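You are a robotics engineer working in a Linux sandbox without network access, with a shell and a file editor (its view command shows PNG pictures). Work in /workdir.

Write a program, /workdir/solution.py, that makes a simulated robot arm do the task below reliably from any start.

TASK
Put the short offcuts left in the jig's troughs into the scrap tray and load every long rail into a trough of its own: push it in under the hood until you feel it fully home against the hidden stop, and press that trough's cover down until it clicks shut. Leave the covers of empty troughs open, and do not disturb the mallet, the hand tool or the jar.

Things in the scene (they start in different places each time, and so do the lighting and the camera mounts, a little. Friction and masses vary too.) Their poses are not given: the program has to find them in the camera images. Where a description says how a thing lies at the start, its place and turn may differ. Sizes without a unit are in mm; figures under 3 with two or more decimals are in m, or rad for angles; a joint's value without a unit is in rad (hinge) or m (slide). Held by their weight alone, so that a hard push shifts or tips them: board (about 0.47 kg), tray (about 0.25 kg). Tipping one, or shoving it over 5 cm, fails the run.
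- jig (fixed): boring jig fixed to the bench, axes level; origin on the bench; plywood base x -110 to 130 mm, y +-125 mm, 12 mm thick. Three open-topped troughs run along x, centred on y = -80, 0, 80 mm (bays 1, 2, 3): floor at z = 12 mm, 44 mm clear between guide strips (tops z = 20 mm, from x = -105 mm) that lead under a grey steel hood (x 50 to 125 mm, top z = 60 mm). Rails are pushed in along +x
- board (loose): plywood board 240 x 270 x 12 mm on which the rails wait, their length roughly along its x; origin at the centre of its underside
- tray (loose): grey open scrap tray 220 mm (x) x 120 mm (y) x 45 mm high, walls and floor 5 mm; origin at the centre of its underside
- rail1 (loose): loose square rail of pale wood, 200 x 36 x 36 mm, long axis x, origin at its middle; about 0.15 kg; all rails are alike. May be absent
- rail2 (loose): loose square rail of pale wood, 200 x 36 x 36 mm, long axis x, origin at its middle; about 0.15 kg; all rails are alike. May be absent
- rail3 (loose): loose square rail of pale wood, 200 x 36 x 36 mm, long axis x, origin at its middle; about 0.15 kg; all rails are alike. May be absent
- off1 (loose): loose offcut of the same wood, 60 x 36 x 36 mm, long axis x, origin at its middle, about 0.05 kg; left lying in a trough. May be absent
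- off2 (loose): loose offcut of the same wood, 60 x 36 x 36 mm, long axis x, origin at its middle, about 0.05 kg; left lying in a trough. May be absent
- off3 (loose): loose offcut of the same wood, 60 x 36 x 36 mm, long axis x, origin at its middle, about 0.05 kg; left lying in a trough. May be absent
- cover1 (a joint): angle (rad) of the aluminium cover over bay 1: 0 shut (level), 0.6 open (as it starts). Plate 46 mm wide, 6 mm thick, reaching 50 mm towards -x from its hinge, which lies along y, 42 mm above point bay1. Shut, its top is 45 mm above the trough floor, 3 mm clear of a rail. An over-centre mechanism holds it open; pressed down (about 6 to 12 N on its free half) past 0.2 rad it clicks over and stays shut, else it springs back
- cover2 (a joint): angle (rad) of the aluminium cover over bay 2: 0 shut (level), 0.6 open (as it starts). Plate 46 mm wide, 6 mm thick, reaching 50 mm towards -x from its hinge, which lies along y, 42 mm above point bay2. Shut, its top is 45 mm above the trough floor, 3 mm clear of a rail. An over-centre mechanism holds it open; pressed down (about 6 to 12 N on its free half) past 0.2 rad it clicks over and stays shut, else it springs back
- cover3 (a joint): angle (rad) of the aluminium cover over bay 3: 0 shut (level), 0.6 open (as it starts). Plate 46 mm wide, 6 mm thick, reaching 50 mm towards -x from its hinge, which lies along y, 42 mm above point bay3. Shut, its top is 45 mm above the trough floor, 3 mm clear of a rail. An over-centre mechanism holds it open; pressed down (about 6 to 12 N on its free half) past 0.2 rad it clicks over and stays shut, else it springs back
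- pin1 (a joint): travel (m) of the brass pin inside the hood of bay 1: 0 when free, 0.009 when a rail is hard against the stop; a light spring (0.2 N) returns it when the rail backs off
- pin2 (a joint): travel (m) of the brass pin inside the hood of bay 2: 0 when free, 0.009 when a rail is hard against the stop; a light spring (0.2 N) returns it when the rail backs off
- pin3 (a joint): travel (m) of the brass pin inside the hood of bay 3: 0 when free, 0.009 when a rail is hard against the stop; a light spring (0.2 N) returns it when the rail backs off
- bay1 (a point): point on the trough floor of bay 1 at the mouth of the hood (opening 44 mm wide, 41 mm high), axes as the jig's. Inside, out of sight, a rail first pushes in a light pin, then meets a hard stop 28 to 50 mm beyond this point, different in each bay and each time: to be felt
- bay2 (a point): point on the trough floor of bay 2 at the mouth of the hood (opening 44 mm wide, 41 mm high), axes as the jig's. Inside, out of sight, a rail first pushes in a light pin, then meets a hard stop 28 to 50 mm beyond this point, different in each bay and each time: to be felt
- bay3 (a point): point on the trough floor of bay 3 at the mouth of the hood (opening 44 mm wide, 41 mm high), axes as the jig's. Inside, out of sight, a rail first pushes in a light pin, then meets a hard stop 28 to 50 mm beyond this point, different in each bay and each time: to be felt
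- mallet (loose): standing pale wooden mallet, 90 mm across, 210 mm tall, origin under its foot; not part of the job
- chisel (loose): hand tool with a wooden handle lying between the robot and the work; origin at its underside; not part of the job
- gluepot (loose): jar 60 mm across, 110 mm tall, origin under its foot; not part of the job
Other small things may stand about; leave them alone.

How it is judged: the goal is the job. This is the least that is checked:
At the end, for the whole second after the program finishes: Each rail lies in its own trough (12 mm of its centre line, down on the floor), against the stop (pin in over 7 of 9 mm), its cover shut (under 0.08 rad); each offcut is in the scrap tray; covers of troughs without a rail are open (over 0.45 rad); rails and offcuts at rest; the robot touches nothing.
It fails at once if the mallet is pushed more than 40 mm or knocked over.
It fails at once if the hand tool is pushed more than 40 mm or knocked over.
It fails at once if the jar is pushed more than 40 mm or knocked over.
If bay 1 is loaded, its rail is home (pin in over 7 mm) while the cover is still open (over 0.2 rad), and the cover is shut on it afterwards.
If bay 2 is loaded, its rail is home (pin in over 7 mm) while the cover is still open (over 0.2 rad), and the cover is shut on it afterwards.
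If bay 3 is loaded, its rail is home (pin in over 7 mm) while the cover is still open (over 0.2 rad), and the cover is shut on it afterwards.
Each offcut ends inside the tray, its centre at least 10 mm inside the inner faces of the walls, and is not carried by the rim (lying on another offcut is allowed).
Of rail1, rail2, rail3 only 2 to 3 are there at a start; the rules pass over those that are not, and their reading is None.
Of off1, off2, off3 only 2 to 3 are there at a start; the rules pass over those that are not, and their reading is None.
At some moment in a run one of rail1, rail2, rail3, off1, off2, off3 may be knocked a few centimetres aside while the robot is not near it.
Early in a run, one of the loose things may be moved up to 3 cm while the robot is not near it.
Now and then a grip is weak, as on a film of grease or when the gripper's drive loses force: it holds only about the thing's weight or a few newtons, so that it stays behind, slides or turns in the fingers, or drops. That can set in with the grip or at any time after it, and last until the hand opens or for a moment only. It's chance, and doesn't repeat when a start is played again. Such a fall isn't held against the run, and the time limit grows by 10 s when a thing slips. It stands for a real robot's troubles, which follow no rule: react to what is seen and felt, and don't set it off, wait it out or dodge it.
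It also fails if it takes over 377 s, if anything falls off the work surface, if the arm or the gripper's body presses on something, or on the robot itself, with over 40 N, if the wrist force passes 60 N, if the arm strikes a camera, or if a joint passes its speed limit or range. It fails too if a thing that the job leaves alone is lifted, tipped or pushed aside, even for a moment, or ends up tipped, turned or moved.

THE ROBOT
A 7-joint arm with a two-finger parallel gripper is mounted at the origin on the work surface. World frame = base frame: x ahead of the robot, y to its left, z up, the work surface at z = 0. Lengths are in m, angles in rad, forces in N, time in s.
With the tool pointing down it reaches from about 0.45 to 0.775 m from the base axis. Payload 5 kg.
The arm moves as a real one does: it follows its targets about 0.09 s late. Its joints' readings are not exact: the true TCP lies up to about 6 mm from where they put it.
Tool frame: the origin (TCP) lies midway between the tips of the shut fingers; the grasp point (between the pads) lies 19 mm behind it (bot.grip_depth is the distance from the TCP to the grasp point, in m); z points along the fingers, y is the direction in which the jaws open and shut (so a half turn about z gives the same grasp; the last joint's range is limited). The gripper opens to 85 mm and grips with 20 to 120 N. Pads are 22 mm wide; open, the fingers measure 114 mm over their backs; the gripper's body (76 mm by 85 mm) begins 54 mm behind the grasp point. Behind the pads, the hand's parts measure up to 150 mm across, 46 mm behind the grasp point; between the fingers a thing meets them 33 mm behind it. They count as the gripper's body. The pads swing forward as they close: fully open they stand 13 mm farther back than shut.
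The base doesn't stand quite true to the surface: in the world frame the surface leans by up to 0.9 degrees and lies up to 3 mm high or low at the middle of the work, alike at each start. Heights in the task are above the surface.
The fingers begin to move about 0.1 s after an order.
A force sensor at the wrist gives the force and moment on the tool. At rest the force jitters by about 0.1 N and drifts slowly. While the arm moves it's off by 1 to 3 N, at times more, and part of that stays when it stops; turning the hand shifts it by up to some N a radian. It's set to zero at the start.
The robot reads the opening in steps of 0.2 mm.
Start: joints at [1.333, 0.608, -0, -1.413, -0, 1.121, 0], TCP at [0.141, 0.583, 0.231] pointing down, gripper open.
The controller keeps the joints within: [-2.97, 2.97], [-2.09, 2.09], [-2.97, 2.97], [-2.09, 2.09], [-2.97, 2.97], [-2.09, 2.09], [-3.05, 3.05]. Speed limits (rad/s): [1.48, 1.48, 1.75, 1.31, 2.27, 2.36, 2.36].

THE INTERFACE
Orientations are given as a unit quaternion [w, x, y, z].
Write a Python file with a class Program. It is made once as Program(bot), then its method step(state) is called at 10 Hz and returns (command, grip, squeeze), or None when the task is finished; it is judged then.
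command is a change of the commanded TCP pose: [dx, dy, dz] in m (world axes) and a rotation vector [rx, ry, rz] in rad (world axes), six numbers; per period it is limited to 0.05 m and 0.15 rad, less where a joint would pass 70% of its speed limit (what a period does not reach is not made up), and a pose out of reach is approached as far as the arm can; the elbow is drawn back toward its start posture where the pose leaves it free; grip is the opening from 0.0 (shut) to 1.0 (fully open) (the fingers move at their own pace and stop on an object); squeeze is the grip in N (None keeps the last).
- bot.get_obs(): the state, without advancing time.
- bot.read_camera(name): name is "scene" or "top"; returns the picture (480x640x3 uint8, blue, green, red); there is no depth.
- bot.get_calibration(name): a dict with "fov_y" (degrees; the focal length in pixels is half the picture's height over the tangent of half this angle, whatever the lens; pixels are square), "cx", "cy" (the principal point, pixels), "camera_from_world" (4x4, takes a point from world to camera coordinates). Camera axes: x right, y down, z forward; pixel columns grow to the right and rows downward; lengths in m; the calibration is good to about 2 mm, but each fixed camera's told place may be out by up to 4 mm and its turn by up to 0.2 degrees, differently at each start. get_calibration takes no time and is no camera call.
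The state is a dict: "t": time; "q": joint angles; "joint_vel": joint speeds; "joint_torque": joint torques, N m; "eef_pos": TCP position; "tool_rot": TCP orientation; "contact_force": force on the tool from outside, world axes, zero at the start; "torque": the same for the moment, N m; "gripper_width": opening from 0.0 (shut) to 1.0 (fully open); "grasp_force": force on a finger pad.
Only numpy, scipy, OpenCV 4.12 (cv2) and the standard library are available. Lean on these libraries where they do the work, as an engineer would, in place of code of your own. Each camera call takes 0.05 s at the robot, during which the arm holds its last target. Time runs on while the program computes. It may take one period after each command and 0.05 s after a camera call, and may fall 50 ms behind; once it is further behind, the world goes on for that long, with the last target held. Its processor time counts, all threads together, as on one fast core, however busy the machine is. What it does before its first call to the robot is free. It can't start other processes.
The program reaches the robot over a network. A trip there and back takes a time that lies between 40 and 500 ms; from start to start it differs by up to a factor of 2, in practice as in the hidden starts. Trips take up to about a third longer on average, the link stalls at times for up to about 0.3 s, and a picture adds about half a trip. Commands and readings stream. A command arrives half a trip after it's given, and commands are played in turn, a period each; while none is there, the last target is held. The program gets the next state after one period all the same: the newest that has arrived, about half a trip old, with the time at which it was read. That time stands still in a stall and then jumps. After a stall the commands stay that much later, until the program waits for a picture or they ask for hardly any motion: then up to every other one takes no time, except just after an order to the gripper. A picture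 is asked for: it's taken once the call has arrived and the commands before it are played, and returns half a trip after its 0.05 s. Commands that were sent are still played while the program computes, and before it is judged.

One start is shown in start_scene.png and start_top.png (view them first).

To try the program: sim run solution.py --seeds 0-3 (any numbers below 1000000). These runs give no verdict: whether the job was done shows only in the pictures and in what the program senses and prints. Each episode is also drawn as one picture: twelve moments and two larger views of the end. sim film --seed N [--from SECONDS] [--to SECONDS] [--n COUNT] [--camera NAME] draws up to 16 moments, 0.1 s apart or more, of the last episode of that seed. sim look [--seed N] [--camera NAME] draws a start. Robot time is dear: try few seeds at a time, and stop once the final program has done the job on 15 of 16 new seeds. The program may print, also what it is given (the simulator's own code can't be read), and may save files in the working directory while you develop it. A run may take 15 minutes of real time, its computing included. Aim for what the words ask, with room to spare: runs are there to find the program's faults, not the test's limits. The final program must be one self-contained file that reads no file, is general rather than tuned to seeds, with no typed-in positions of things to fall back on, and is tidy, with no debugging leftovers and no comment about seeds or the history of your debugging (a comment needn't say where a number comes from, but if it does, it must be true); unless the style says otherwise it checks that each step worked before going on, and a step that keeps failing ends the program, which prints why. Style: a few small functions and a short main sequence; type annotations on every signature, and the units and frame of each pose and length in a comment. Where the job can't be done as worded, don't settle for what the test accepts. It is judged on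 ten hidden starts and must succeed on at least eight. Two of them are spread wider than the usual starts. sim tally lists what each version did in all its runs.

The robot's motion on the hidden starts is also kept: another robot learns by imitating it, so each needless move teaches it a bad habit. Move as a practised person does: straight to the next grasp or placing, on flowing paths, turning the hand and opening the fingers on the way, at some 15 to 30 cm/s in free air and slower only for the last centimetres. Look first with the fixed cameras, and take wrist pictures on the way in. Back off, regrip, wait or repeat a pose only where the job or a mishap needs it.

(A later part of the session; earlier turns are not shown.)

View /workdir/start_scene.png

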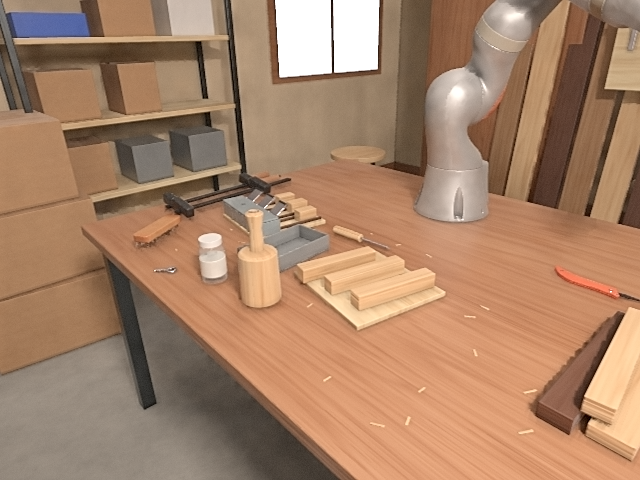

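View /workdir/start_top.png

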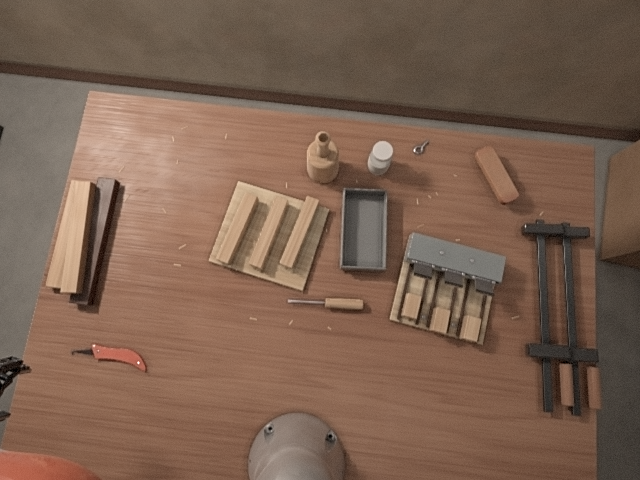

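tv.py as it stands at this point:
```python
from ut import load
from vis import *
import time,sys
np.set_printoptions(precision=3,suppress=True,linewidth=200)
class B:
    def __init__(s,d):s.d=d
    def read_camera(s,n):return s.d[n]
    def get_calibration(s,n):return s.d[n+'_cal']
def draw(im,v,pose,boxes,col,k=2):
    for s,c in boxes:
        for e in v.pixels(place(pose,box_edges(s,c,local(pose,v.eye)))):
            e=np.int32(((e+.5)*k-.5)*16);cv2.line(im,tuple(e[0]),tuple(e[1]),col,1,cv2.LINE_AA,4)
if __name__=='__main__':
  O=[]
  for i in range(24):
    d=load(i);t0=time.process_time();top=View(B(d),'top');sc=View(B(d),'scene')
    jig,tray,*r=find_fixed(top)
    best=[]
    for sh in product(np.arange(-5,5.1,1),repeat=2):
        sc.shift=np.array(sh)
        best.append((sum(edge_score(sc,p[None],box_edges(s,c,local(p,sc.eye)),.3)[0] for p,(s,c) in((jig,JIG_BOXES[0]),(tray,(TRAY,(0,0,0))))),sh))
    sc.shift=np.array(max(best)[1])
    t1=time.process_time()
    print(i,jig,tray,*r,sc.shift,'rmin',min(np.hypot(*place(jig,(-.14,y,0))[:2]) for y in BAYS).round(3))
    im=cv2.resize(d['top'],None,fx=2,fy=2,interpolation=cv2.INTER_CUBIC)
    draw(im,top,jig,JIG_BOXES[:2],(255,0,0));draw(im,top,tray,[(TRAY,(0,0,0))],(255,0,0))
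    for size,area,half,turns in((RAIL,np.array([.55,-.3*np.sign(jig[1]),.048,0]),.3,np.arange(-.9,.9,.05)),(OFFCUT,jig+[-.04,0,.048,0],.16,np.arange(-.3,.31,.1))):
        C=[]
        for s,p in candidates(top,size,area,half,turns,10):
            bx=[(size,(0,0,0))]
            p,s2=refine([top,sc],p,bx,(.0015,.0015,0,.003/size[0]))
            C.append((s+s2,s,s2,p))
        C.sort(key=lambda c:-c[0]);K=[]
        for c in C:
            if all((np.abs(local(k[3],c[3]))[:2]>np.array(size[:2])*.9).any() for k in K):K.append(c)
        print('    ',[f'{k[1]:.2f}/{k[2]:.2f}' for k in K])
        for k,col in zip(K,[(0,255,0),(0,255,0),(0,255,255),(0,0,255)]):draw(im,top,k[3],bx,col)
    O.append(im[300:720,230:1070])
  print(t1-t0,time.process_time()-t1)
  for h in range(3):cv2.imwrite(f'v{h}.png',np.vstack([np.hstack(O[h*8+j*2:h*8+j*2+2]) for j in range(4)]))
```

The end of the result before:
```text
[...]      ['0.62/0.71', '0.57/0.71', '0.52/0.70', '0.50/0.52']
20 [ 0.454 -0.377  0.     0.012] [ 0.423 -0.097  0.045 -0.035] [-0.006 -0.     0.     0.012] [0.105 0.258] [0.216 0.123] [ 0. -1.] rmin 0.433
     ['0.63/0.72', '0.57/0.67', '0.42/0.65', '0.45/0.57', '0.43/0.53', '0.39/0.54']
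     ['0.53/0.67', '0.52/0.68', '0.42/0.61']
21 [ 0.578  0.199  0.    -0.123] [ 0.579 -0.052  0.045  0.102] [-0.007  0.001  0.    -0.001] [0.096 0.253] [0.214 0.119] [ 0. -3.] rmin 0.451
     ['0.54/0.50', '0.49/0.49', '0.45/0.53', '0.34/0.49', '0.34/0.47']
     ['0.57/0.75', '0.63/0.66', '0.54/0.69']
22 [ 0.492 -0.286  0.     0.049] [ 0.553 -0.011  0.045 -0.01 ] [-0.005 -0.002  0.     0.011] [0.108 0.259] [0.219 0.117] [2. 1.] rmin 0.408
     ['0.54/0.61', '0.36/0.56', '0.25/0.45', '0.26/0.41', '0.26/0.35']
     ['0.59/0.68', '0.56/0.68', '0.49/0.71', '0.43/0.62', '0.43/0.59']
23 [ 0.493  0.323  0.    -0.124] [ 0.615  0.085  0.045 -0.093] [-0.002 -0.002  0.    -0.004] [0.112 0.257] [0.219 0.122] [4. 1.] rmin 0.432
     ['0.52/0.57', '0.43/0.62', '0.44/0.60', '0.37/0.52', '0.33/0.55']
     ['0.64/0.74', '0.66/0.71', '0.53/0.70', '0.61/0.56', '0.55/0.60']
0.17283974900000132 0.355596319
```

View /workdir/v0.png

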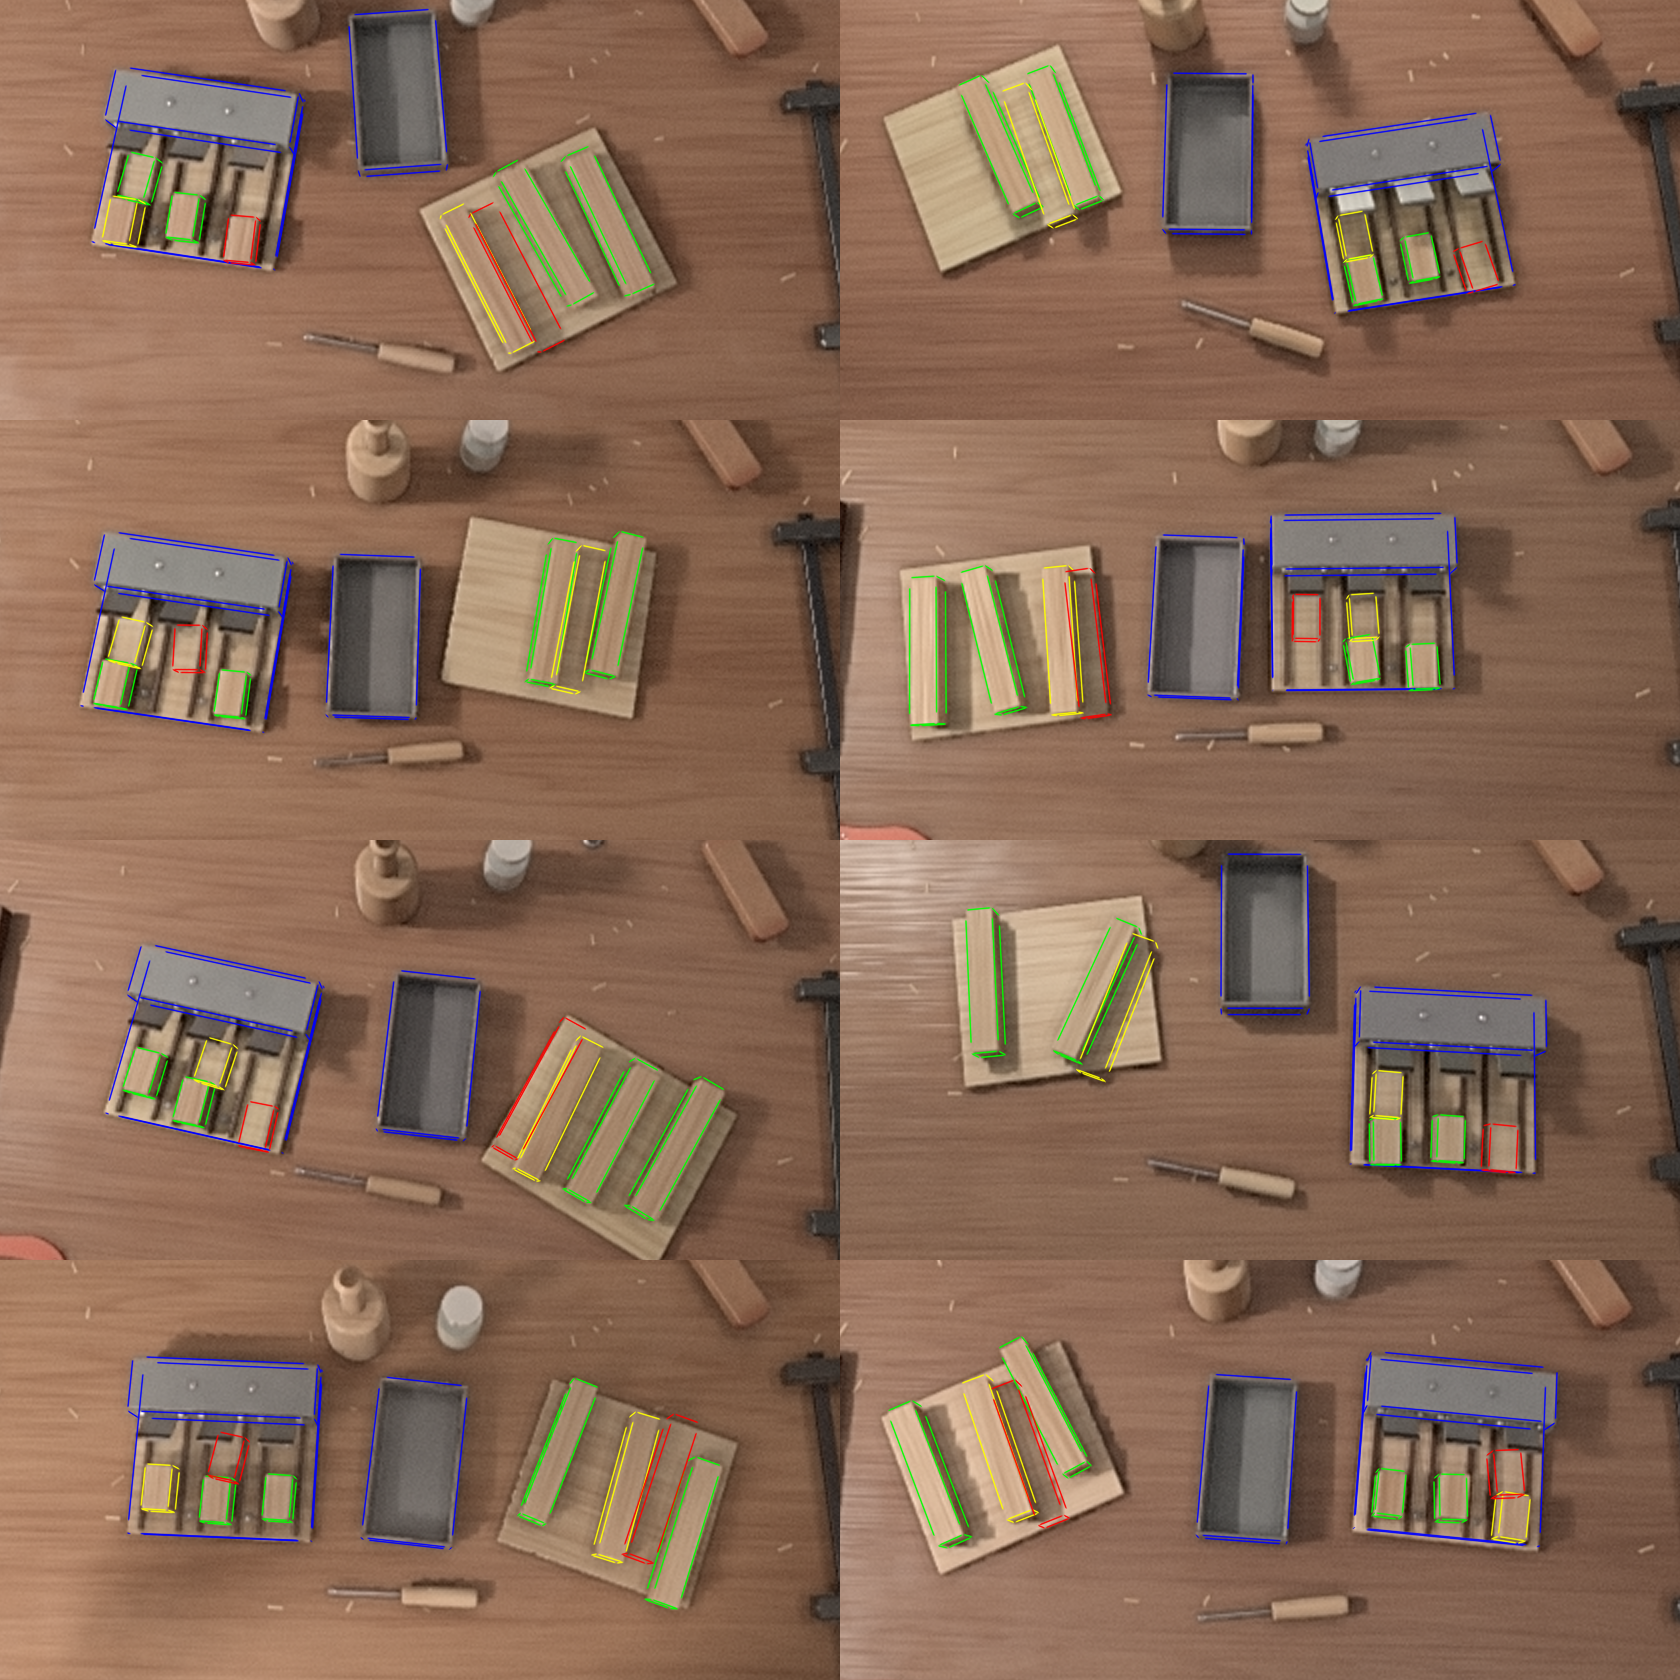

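```bash
cd /workdir; python3 - <<'E'
s=open('tv.py').read()
s=s.replace("""        print('    ',[f'{k[1]:.2f}/{k[2]:.2f}' for k in K])
""","""        for k in K[:5]:
            g=plan_grid(k[3],size[0]/2-.006,.0121,.003);a=top.sample(top.colour,g);b=sc.sample(sc.colour,g)
            al=np.abs(np.diff(a[...,0].mean(1)[::2])).mean()
            print('  ','R' if size==RAIL else 'O',f'{k[1]:.2f}/{k[2]:.2f}',a.mean((0,1)),np.median(b,(0,1)),f'sd {a[...,0].std():.3f} {b[...,0].std():.3f} al {al:.3f}',local(jig,k[3])[:2] if size!=RAIL else k[3][[0,1,3]])
""").replace("print(i,jig,","print(i) or 1 or print(i,jig,")
open('tv2.py','w').write(s)
E
python3 tv2.py | head -150
```

```text
0
   R 0.53/0.60 [5.026 0.584 0.363] [5.223 0.662 0.444] sd 0.017 0.042 al 0.004 [ 0.505 -0.284  0.4  ]
   R 0.55/0.55 [5.053 0.578 0.358] [5.249 0.652 0.442] sd 0.019 0.023 al 0.005 [ 0.49  -0.197  0.489]
   R 0.41/0.58 [5.032 0.599 0.369] [5.227 0.678 0.454] sd 0.037 0.040 al 0.004 [ 0.43  -0.121  0.454]
   R 0.39/0.50 [4.824 0.485 0.4  ] [5.128 0.611 0.5  ] sd 0.066 0.140 al 0.025 [ 0.431 -0.159  0.454]
   R 0.42/0.45 [4.788 0.53  0.417] [5.234 0.655 0.452] sd 0.069 0.124 al 0.017 [ 0.491 -0.241  0.4  ]
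   O 0.64/0.70 [5.138 0.581 0.348] [5.313 0.667 0.442] sd 0.018 0.011 al 0.005 [-0.061  0.   ]
   O 0.61/0.58 [5.174 0.408 0.345] [5.063 0.48  0.207] sd 0.066 0.349 al 0.026 [-0.018  0.072]
   O 0.50/0.68 [5.109 0.616 0.367] [5.292 0.708 0.466] sd 0.015 0.015 al 0.002 [-0.079  0.081]
   O 0.52/0.64 [5.124 0.583 0.35 ] [5.293 0.676 0.446] sd 0.038 0.021 al 0.002 [-0.079 -0.08 ]
   O 0.54/0.61 [5.139 0.433 0.36 ] [4.938 0.793 0.435] sd 0.044 0.233 al 0.032 [-0.017 -0.089]
1
   R 0.56/0.61 [5.142 0.539 0.424] [5.33  0.661 0.551] sd 0.017 0.018 al 0.003 [0.617 0.34  0.428]
   R 0.47/0.62 [5.195 0.485 0.401] [5.374 0.594 0.517] sd 0.017 0.019 al 0.002 [0.628 0.251 0.365]
   R 0.35/0.46 [5.184 0.378 0.417] [5.052 0.621 0.525] sd 0.037 0.223 al 0.023 [0.603 0.285 0.354]
   O 0.66/0.79 [5.068 0.553 0.429] [5.272 0.686 0.517] sd 0.022 0.017 al 0.005 [-0.074  0.083]
   O 0.54/0.72 [5.055 0.516 0.414] [5.202 0.544 0.369] sd 0.081 0.238 al 0.030 [-0.056  0.001]
   O 0.51/0.70 [4.759 0.463 0.467] [4.754 0.777 0.644] sd 0.066 0.262 al 0.023 [-0.013  0.084]
   O 0.44/0.61 [5.036 0.387 0.429] [4.91  1.018 0.505] sd 0.071 0.080 al 0.028 [-0.08  -0.071]
2
   R 0.58/0.64 [5.001 0.608 0.435] [5.243 0.715 0.538] sd 0.034 0.110 al 0.004 [ 0.564 -0.303 -0.235]
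   R 0.38/0.58 [5.034 0.583 0.427] [5.26  0.698 0.558] sd 0.041 0.087 al 0.004 [ 0.552 -0.215 -0.177]
   R 0.39/0.52 [4.767 0.551 0.447] [5.177 0.793 0.631] sd 0.052 0.137 al 0.022 [ 0.543 -0.252 -0.207]
   O 0.58/0.74 [5.151 0.542 0.393] [5.353 0.639 0.511] sd 0.030 0.028 al 0.003 [-0.067 -0.079]
   O 0.57/0.74 [5.149 0.565 0.384] [5.334 0.706 0.572] sd 0.034 0.023 al 0.004 [-0.076  0.078]
   O 0.61/0.60 [5.218 0.411 0.356] [5.187 0.175 0.094] sd 0.035 0.296 al 0.016 [-0.018  0.07 ]
   O 0.46/0.58 [5.154 0.417 0.359] [5.168 0.185 0.117] sd 0.069 0.191 al 0.034 [-0.014 -0.012]
3
   R 0.48/0.69 [5.244 0.495 0.364] [5.442 0.402 0.523] sd 0.034 0.024 al 0.004 [0.479 0.359 0.311]
   R 0.45/0.67 [5.29  0.466 0.345] [5.478 0.292 0.504] sd 0.028 0.016 al 0.002 [0.463 0.447 0.085]
   R 0.41/0.66 [5.218 0.501 0.376] [5.437 0.406 0.508] sd 0.035 0.022 al 0.003 [0.481 0.263 0.123]
   R 0.46/0.57 [4.607 0.537 0.44 ] [5.07  0.868 0.529] sd 0.117 0.113 al 0.024 [0.478 0.229 0.169]
   R 0.44/0.52 [4.681 0.583 0.464] [5.283 0.599 0.552] sd 0.111 0.140 al 0.017 [0.476 0.316 0.341]
   O 0.65/0.75 [5.109 0.51  0.388] [5.374 0.584 0.48 ] sd 0.025 0.057 al 0.005 [-0.082 -0.079]
   O 0.66/0.73 [5.151 0.485 0.377] [5.408 0.498 0.463] sd 0.019 0.061 al 0.004 [-0.071  0.004]
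   O 0.49/0.58 [4.946 0.459 0.38 ] [4.787 0.731 0.543] sd 0.122 0.381 al 0.061 [-0.013  0.001]
   O 0.49/0.57 [5.07  0.433 0.369] [4.984 0.7   0.453] sd 0.027 0.266 al 0.023 [-0.013  0.079]
   O 0.43/0.62 [4.973 0.449 0.383] [4.997 0.694 0.446] sd 0.083 0.218 al 0.042 [-0.02  -0.074]
4
   R 0.57/0.62 [4.952 0.578 0.406] [5.162 0.704 0.49 ] sd 0.030 0.050 al 0.003 [ 0.424 -0.372 -0.454]
   R 0.54/0.58 [4.975 0.573 0.408] [5.187 0.683 0.51 ] sd 0.023 0.021 al 0.005 [ 0.44  -0.285 -0.42 ]
   R 0.44/0.55 [4.952 0.595 0.416] [5.174 0.705 0.525] sd 0.033 0.058 al 0.004 [ 0.462 -0.213 -0.385]
   R 0.39/0.58 [5.078 0.432 0.414] [5.25  0.679 0.511] sd 0.060 0.096 al 0.018 [ 0.487 -0.185 -0.42 ]
   R 0.38/0.52 [4.755 0.496 0.46 ] [5.156 0.718 0.537] sd 0.077 0.150 al 0.024 [ 0.459 -0.256 -0.407]
   O 0.62/0.74 [5.167 0.51  0.355] [5.322 0.651 0.467] sd 0.014 0.072 al 0.003 [-0.046  0.08 ]
   O 0.60/0.71 [5.107 0.55  0.375] [5.277 0.688 0.493] sd 0.027 0.021 al 0.004 [-0.07   0.005]
   O 0.52/0.63 [5.145 0.387 0.373] [5.277 0.264 0.072] sd 0.067 0.230 al 0.037 [-0.013 -0.01 ]
   O 0.43/0.53 [5.187 0.376 0.378] [4.986 0.951 0.499] sd 0.031 0.028 al 0.014 [-0.084 -0.089]
   O 0.43/0.51 [5.16  0.378 0.381] [5.061 0.718 0.406] sd 0.070 0.161 al 0.029 [-0.021 -0.085]
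5
   R 0.54/0.59 [5.169 0.449 0.36 ] [5.321 0.584 0.491] sd 0.022 0.014 al 0.004 [0.61  0.346 0.085]
   R 0.34/0.58 [5.138 0.446 0.358] [5.303 0.589 0.497] sd 0.046 0.026 al 0.004 [ 0.597  0.191 -0.409]
   R 0.35/0.51 [4.62  0.496 0.406] [4.983 0.918 0.578] sd 0.137 0.177 al 0.026 [ 0.574  0.164 -0.361]
   O 0.65/0.75 [5.055 0.453 0.377] [5.249 0.576 0.46 ] sd 0.021 0.072 al 0.003 [-0.071 -0.001]
   O 0.66/0.73 [5.062 0.459 0.377] [5.242 0.605 0.485] sd 0.021 0.015 al 0.003 [-0.079  0.083]
   O 0.55/0.71 [5.06  0.423 0.353] [4.581 0.873 0.675] sd 0.035 0.333 al 0.029 [-0.017  0.083]
   O 0.57/0.64 [5.045 0.419 0.356] [4.871 0.913 0.528] sd 0.028 0.014 al 0.015 [-0.08  -0.071]
6
   R 0.66/0.68 [5.069 0.527 0.376] [5.268 0.651 0.473] sd 0.034 0.047 al 0.005 [ 0.445 -0.388 -0.335]
   R 0.58/0.66 [4.986 0.545 0.381] [5.223 0.659 0.488] sd 0.031 0.195 al 0.004 [ 0.553 -0.223 -0.384]
   R 0.50/0.60 [4.993 0.571 0.394] [5.223 0.682 0.501] sd 0.050 0.050 al 0.005 [ 0.505 -0.314 -0.291]
   R 0.33/0.46 [4.835 0.564 0.414] [4.995 0.836 0.628] sd 0.072 0.070 al 0.028 [ 0.504 -0.36  -0.347]
   O 0.64/0.74 [5.047 0.557 0.377] [5.246 0.685 0.492] sd 0.025 0.028 al 0.002 [-0.062  0.002]
   O 0.65/0.72 [5.038 0.527 0.366] [5.267 0.645 0.472] sd 0.022 0.023 al 0.007 [-0.056 -0.081]
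   O 0.62/0.71 [5.149 0.54  0.369] [5.356 0.641 0.46 ] sd 0.019 0.132 al 0.004 [-0.049  0.08 ]
   O 0.37/0.55 [4.894 0.49  0.358] [5.199 0.251 0.123] sd 0.155 0.202 al 0.069 [-0.004 -0.009]
7
   R 0.59/0.73 [5.161 0.561 0.376] [5.34  0.674 0.525] sd 0.030 0.023 al 0.002 [0.598 0.289 0.534]
   R 0.58/0.67 [5.272 0.477 0.33 ] [5.428 0.45  0.479] sd 0.014 0.012 al 0.003 [0.501 0.439 0.454]
   R 0.43/0.67 [5.218 0.517 0.355] [5.389 0.563 0.495] sd 0.027 0.021 al 0.002 [0.539 0.347 0.404]
   R 0.46/0.58 [4.707 0.65  0.416] [5.095 0.725 0.518] sd 0.136 0.153 al 0.019 [0.532 0.305 0.411]
   R 0.40/0.56 [4.714 0.567 0.377] [4.975 0.819 0.533] sd 0.117 0.192 al 0.027 [0.591 0.245 0.499]
   O 0.49/0.75 [4.977 0.649 0.422] [5.214 0.741 0.524] sd 0.042 0.030 al 0.005 [-0.062  0.084]
   O 0.51/0.70 [5.032 0.588 0.396] [5.245 0.676 0.491] sd 0.040 0.226 al 0.005 [-0.061  0.002]
   O 0.53/0.67 [5.026 0.582 0.395] [5.248 0.676 0.48 ] sd 0.018 0.050 al 0.004 [-0.078 -0.079]
   O 0.48/0.63 [5.003 0.498 0.333] [4.894 0.511 0.243] sd 0.068 0.260 al 0.016 [-0.02 -0.07]
   O 0.42/0.67 [4.928 0.499 0.321] [5.01  0.665 0.463] sd 0.288 0.319 al 0.105 [-0.005  0.081]
8
   R 0.63/0.66 [5.165 0.494 0.358] [5.292 0.599 0.463] sd 0.012 0.011 al 0.003 [ 0.512 -0.256  0.154]
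   R 0.51/0.65 [5.106 0.582 0.392] [5.244 0.684 0.515] sd 0.022 0.018 al 0.003 [ 0.496 -0.078  0.096]
   R 0.43/0.57 [5.056 0.617 0.408] [5.192 0.723 0.548] sd 0.030 0.030 al 0.003 [ 0.512 -0.175  0.108]
   R 0.43/0.55 [4.692 0.57  0.463] [5.223 0.707 0.548] sd 0.089 0.107 al 0.026 [ 0.512 -0.216  0.13 ]
   R 0.31/0.38 [4.813 0.517 0.434] [5.264 0.683 0.535] sd 0.050 0.156 al 0.025 [ 0.502 -0.124  0.08 ]
   O 0.66/0.73 [5.268 0.508 0.345] [5.36  0.618 0.46 ] sd 0.018 0.085 al 0.003 [-0.079  0.001]
   O 0.60/0.71 [5.312 0.48  0.338] [5.408 0.481 0.416] sd 0.025 0.330 al 0.004 [-0.063  0.081]
   O 0.59/0.58 [5.228 0.359 0.337] [5.302 0.08  0.112] sd 0.030 0.026 al 0.021 [-0.018 -0.012]
9
   R 0.58/0.61 [5.126 0.609 0.383] [5.308 0.724 0.495] sd 0.021 0.012 al 0.004 [0.597 0.371 0.396]
   R 0.53/0.65 [5.131 0.589 0.382] [5.312 0.704 0.49 ] sd 0.024 0.017 al 0.003 [0.606 0.273 0.489]
   R 0.53/0.64 [5.125 0.587 0.383] [5.309 0.693 0.487] sd 0.018 0.014 al 0.003 [0.641 0.192 0.478]
   R 0.32/0.52 [4.842 0.494 0.439] [5.014 0.668 0.493] sd 0.194 0.134 al 0.027 [0.641 0.153 0.466]
   R 0.36/0.46 [5.193 0.415 0.395] [5.395 0.497 0.499] sd 0.126 0.191 al 0.033 [0.569 0.297 0.503]
   O 0.58/0.74 [4.993 0.621 0.402] [5.203 0.697 0.437] sd 0.033 0.255 al 0.004 [-0.07  -0.077]
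   O 0.57/0.74 [5.039 0.601 0.392] [5.26  0.699 0.459] sd 0.035 0.027 al 0.005 [-0.056  0.082]
   O 0.46/0.70 [4.731 0.514 0.448] [5.143 0.687 0.388] sd 0.082 0.140 al 0.030 [-0.009 -0.072]
   O 0.45/0.66 [4.799 0.492 0.447] [4.868 0.776 0.46 ] sd 0.088 0.310 al 0.036 [-0.013  0.007]
   O 0.46/0.64 [5.106 0.431 0.411] [4.915 0.967 0.547] sd 0.022 0.010 al 0.020 [-0.083  0.004]
10
   R 0.52/0.57 [4.968 0.574 0.413] [5.315 0.643 0.493] sd 0.042 0.019 al 0.004 [ 0.481 -0.412  0.063]
   R 0.49/0.50 [5.004 0.573 0.411] [5.314 0.66  0.517] sd 0.030 0.022 al 0.003 [ 0.479 -0.33   0.035]
   R 0.45/0.52 [5.002 0.586 0.415] [5.326 0.667 0.506] sd 0.033 0.020 al 0.004 [ 0.494 -0.235 -0.019]
   R 0.45/0.46 [4.691 0.589 0.435] [5.279 0.674 0.531] sd 0.080 0.078 al 0.019 [ 0.48  -0.366  0.05 ]
   R 0.34/0.45 [4.789 0.562 0.414] [5.296 0.68  0.537] sd 0.057 0.088 al 0.024 [ 0.493 -0.277 -0.019]
   O 0.58/0.75 [5.17  0.53  0.365] [5.428 0.438 0.478] sd 0.026 0.062 al 0.005 [-0.056  0.078]
   O 0.55/0.74 [5.125 0.561 0.389] [5.415 0.492 0.479] sd 0.033 0.017 al 0.004 [-0.07  -0.003]
   O 0.61/0.64 [5.126 0.544 0.381] [5.405 0.516 0.47 ] sd 0.023 0.023 al 0.003 [-0.071 -0.078]
   O 0.55/0.59 [5.091 0.464 0.339] [5.275 0.174 0.056] sd 0.037 0.204 al 0.029 [-0.013 -0.014]
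   O 0.55/0.56 [5.058 0.48  0.351] [5.235 0.314 0.165] sd 0.044 0.218 al 0.026 [-0.012 -0.092]
11
   R 0.60/0.61 [5.116 0.583 0.408] [5.339 0.697 0.502] sd 0.027 0.019 al 0.003 [ 0.59  -0.065 -0.454]
   R 0.53/0.63 [5.063 0.61  0.423] [5.324 0.717 0.496] sd 0.027 0.018 al 0.004 [ 0.493 -0.223 -0.477]
   R 0.51/0.52 [5.084 0.607 0.419] [5.327 0.709 0.508] sd 0.028 0.023 al 0.003 [ 0.527 -0.145 -0.315]
   R 0.37/0.49 [4.675 0.567 0.469] [5.274 0.76  0.535] sd 0.078 0.025 al 0.030 [ 0.516 -0.182 -0.347]
   R 0.36/0.45 [4.715 0.547 0.453] [5.332 0.713 0.522] sd 0.090 0.031 al 0.041 [ 0.569 -0.106 -0.534]
   O 0.69/0.73 [5.185 0.563 0.389] [5.385 0.574 0.473] sd 0.012 0.030 al 0.004 [-0.044 -0.082]
   O 0.58/0.76 [5.222 0.54  0.38 ] [5.417 0.483 0.474] sd 0.026 0.015 al 0.003 [-0.066 -0.002]
   O 0.45/0.53 [5.221 0.369 0.344] [5.086 0.995 0.611] sd 0.016 0.080 al 0.008 [-0.081  0.065]
   O 0.47/0.48 [5.23  0.36  0.333] [5.254 0.205 0.095] sd 0.042 0.172 al 0.014 [-0.018  0.067]
12
   R 0.61/0.66 [5.079 0.517 0.364] [5.228 0.611 0.479] sd 0.028 0.025 al 0.003 [0.517 0.456 0.178]
   R 0.52/0.62 [5.064 0.523 0.364] [5.207 0.628 0.493] sd 0.029 0.017 al 0.004 [0.501 0.377 0.288]
   R 0.42/0.62 [5.095 0.483 0.344] [5.241 0.576 0.458] sd 0.029 0.024 al 0.003 [0.515 0.277 0.095]
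   R 0.35/0.54 [4.982 0.411 0.389] [4.888 1.007 0.592] sd 0.224 0.041 al 0.038 [0.494 0.231 0.131]
   R 0.36/0.39 [5.129 0.408 0.392] [4.962 0.678 0.567] sd 0.165 0.177 al 0.057 [0.477 0.318 0.224]
   O 0.58/0.70 [4.943 0.552 0.382] [5.142 0.633 0.464] sd 0.027 0.013 al 0.007 [-0.074  0.002]
   O 0.58/0.70 [4.959 0.51  0.368] [5.147 0.578 0.421] sd 0.030 0.208 al 0.006 [-0.053 -0.077]
   O 0.53/0.69 [4.975 0.533 0.375] [5.145 0.639 0.476] sd 0.024 0.012 al 0.005 [-0.057  0.082]
   O 0.43/0.63 [4.818 0.442 0.41 ] [5.211 0.233 0.16 ] sd 0.089 0.335 al 0.057 [-0.014  0.005]
13
   R 0.39/0.57 [5.119 0.518 0.359] [5.296 0.632 0.54 ] sd 0.031 0.025 al 0.003 [ 0.594  0.345 -0.397]
   R 0.41/0.50 [4.605 0.613 0.411] [5.298 0.585 0.452] sd 0.113 0.157 al 0.026 [ 0.542  0.205 -0.751]
   R 0.31/0.52 [5.091 0.526 0.373] [5.282 0.63  0.536] sd 0.024 0.017 al 0.003 [ 0.56   0.233 -0.826]
   R 0.33/0.41 [5.125 0.499 0.341] [5.292 0.627 0.51 ] sd 0.056 0.081 al 0.018 [0.661 0.239 0.903]
   R 0.32/0.41 [5.074 0.49  0.335] [4.94  0.964 0.568] sd 0.117 0.034 al 0.026 [ 0.515  0.154 -0.305]
   O 0.64/0.73 [4.998 0.527 0.399] [5.253 0.595 0.472] sd 0.020 0.217 al 0.007 [-0.071 -0.078]
   O 0.62/0.71 [4.98  0.565 0.409] [5.215 0.647 0.533] sd 0.019 0.014 al 0.005 [-0.058  0.084]
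   O 0.46/0.64 [4.709 0.563 0.368] [5.174 0.211 0.144] sd 0.055 0.102 al 0.016 [-0.013 -0.071]
   O 0.39/0.53 [4.966 0.534 0.354] [4.948 0.855 0.519] sd 0.039 0.069 al 0.040 [-0.078  0.004]
14
   R 0.63/0.66 [5.134 0.487 0.364] [5.318 0.625 0.528] sd 0.030 0.019 al 0.004 [ 0.656  0.16  -0.342]
   R 0.55/0.66 [5.143 0.492 0.365] [5.333 0.627 0.525] sd 0.030 0.021 al 0.004 [ 0.672  0.241 -0.357]
   R 0.49/0.68 [5.103 0.496 0.372] [5.297 0.641 0.535] sd 0.029 0.024 al 0.003 [ 0.583  0.093 -0.404]
   R 0.43/0.61 [4.534 0.525 0.42 ] [4.944 1.018 0.656] sd 0.143 0.044 al 0.028 [ 0.564  0.063 -0.396]
   R 0.38/0.51 [4.517 0.61  0.466] [5.234 0.68  0.581] sd 0.134 0.060 al 0.025 [ 0.651  0.212 -0.369]
   O 0.61/0.72 [5.021 0.508 0.387] [5.243 0.627 0.501] sd 0.032 0.016 al 0.004 [-0.053  0.084]
   O 0.65/0.65 [4.988 0.518 0.392] [5.155 0.542 0.371] sd 0.022 0.220 al 0.005 [-0.044 -0.002]
   O 0.56/0.66 [4.945 0.542 0.405] [5.068 0.555 0.373] sd 0.032 0.221 al 0.008 [-0.061 -0.077]
15
   R 0.54/0.61 [4.934 0.505 0.39 ] [5.208 0.604 0.445] sd 0.022 0.025 al 0.003 [ 0.485 -0.415 -0.435]
   R 0.57/0.57 [4.933 0.537 0.396] [5.196 0.606 0.489] sd 0.019 0.029 al 0.003 [ 0.564 -0.246 -0.372]
```

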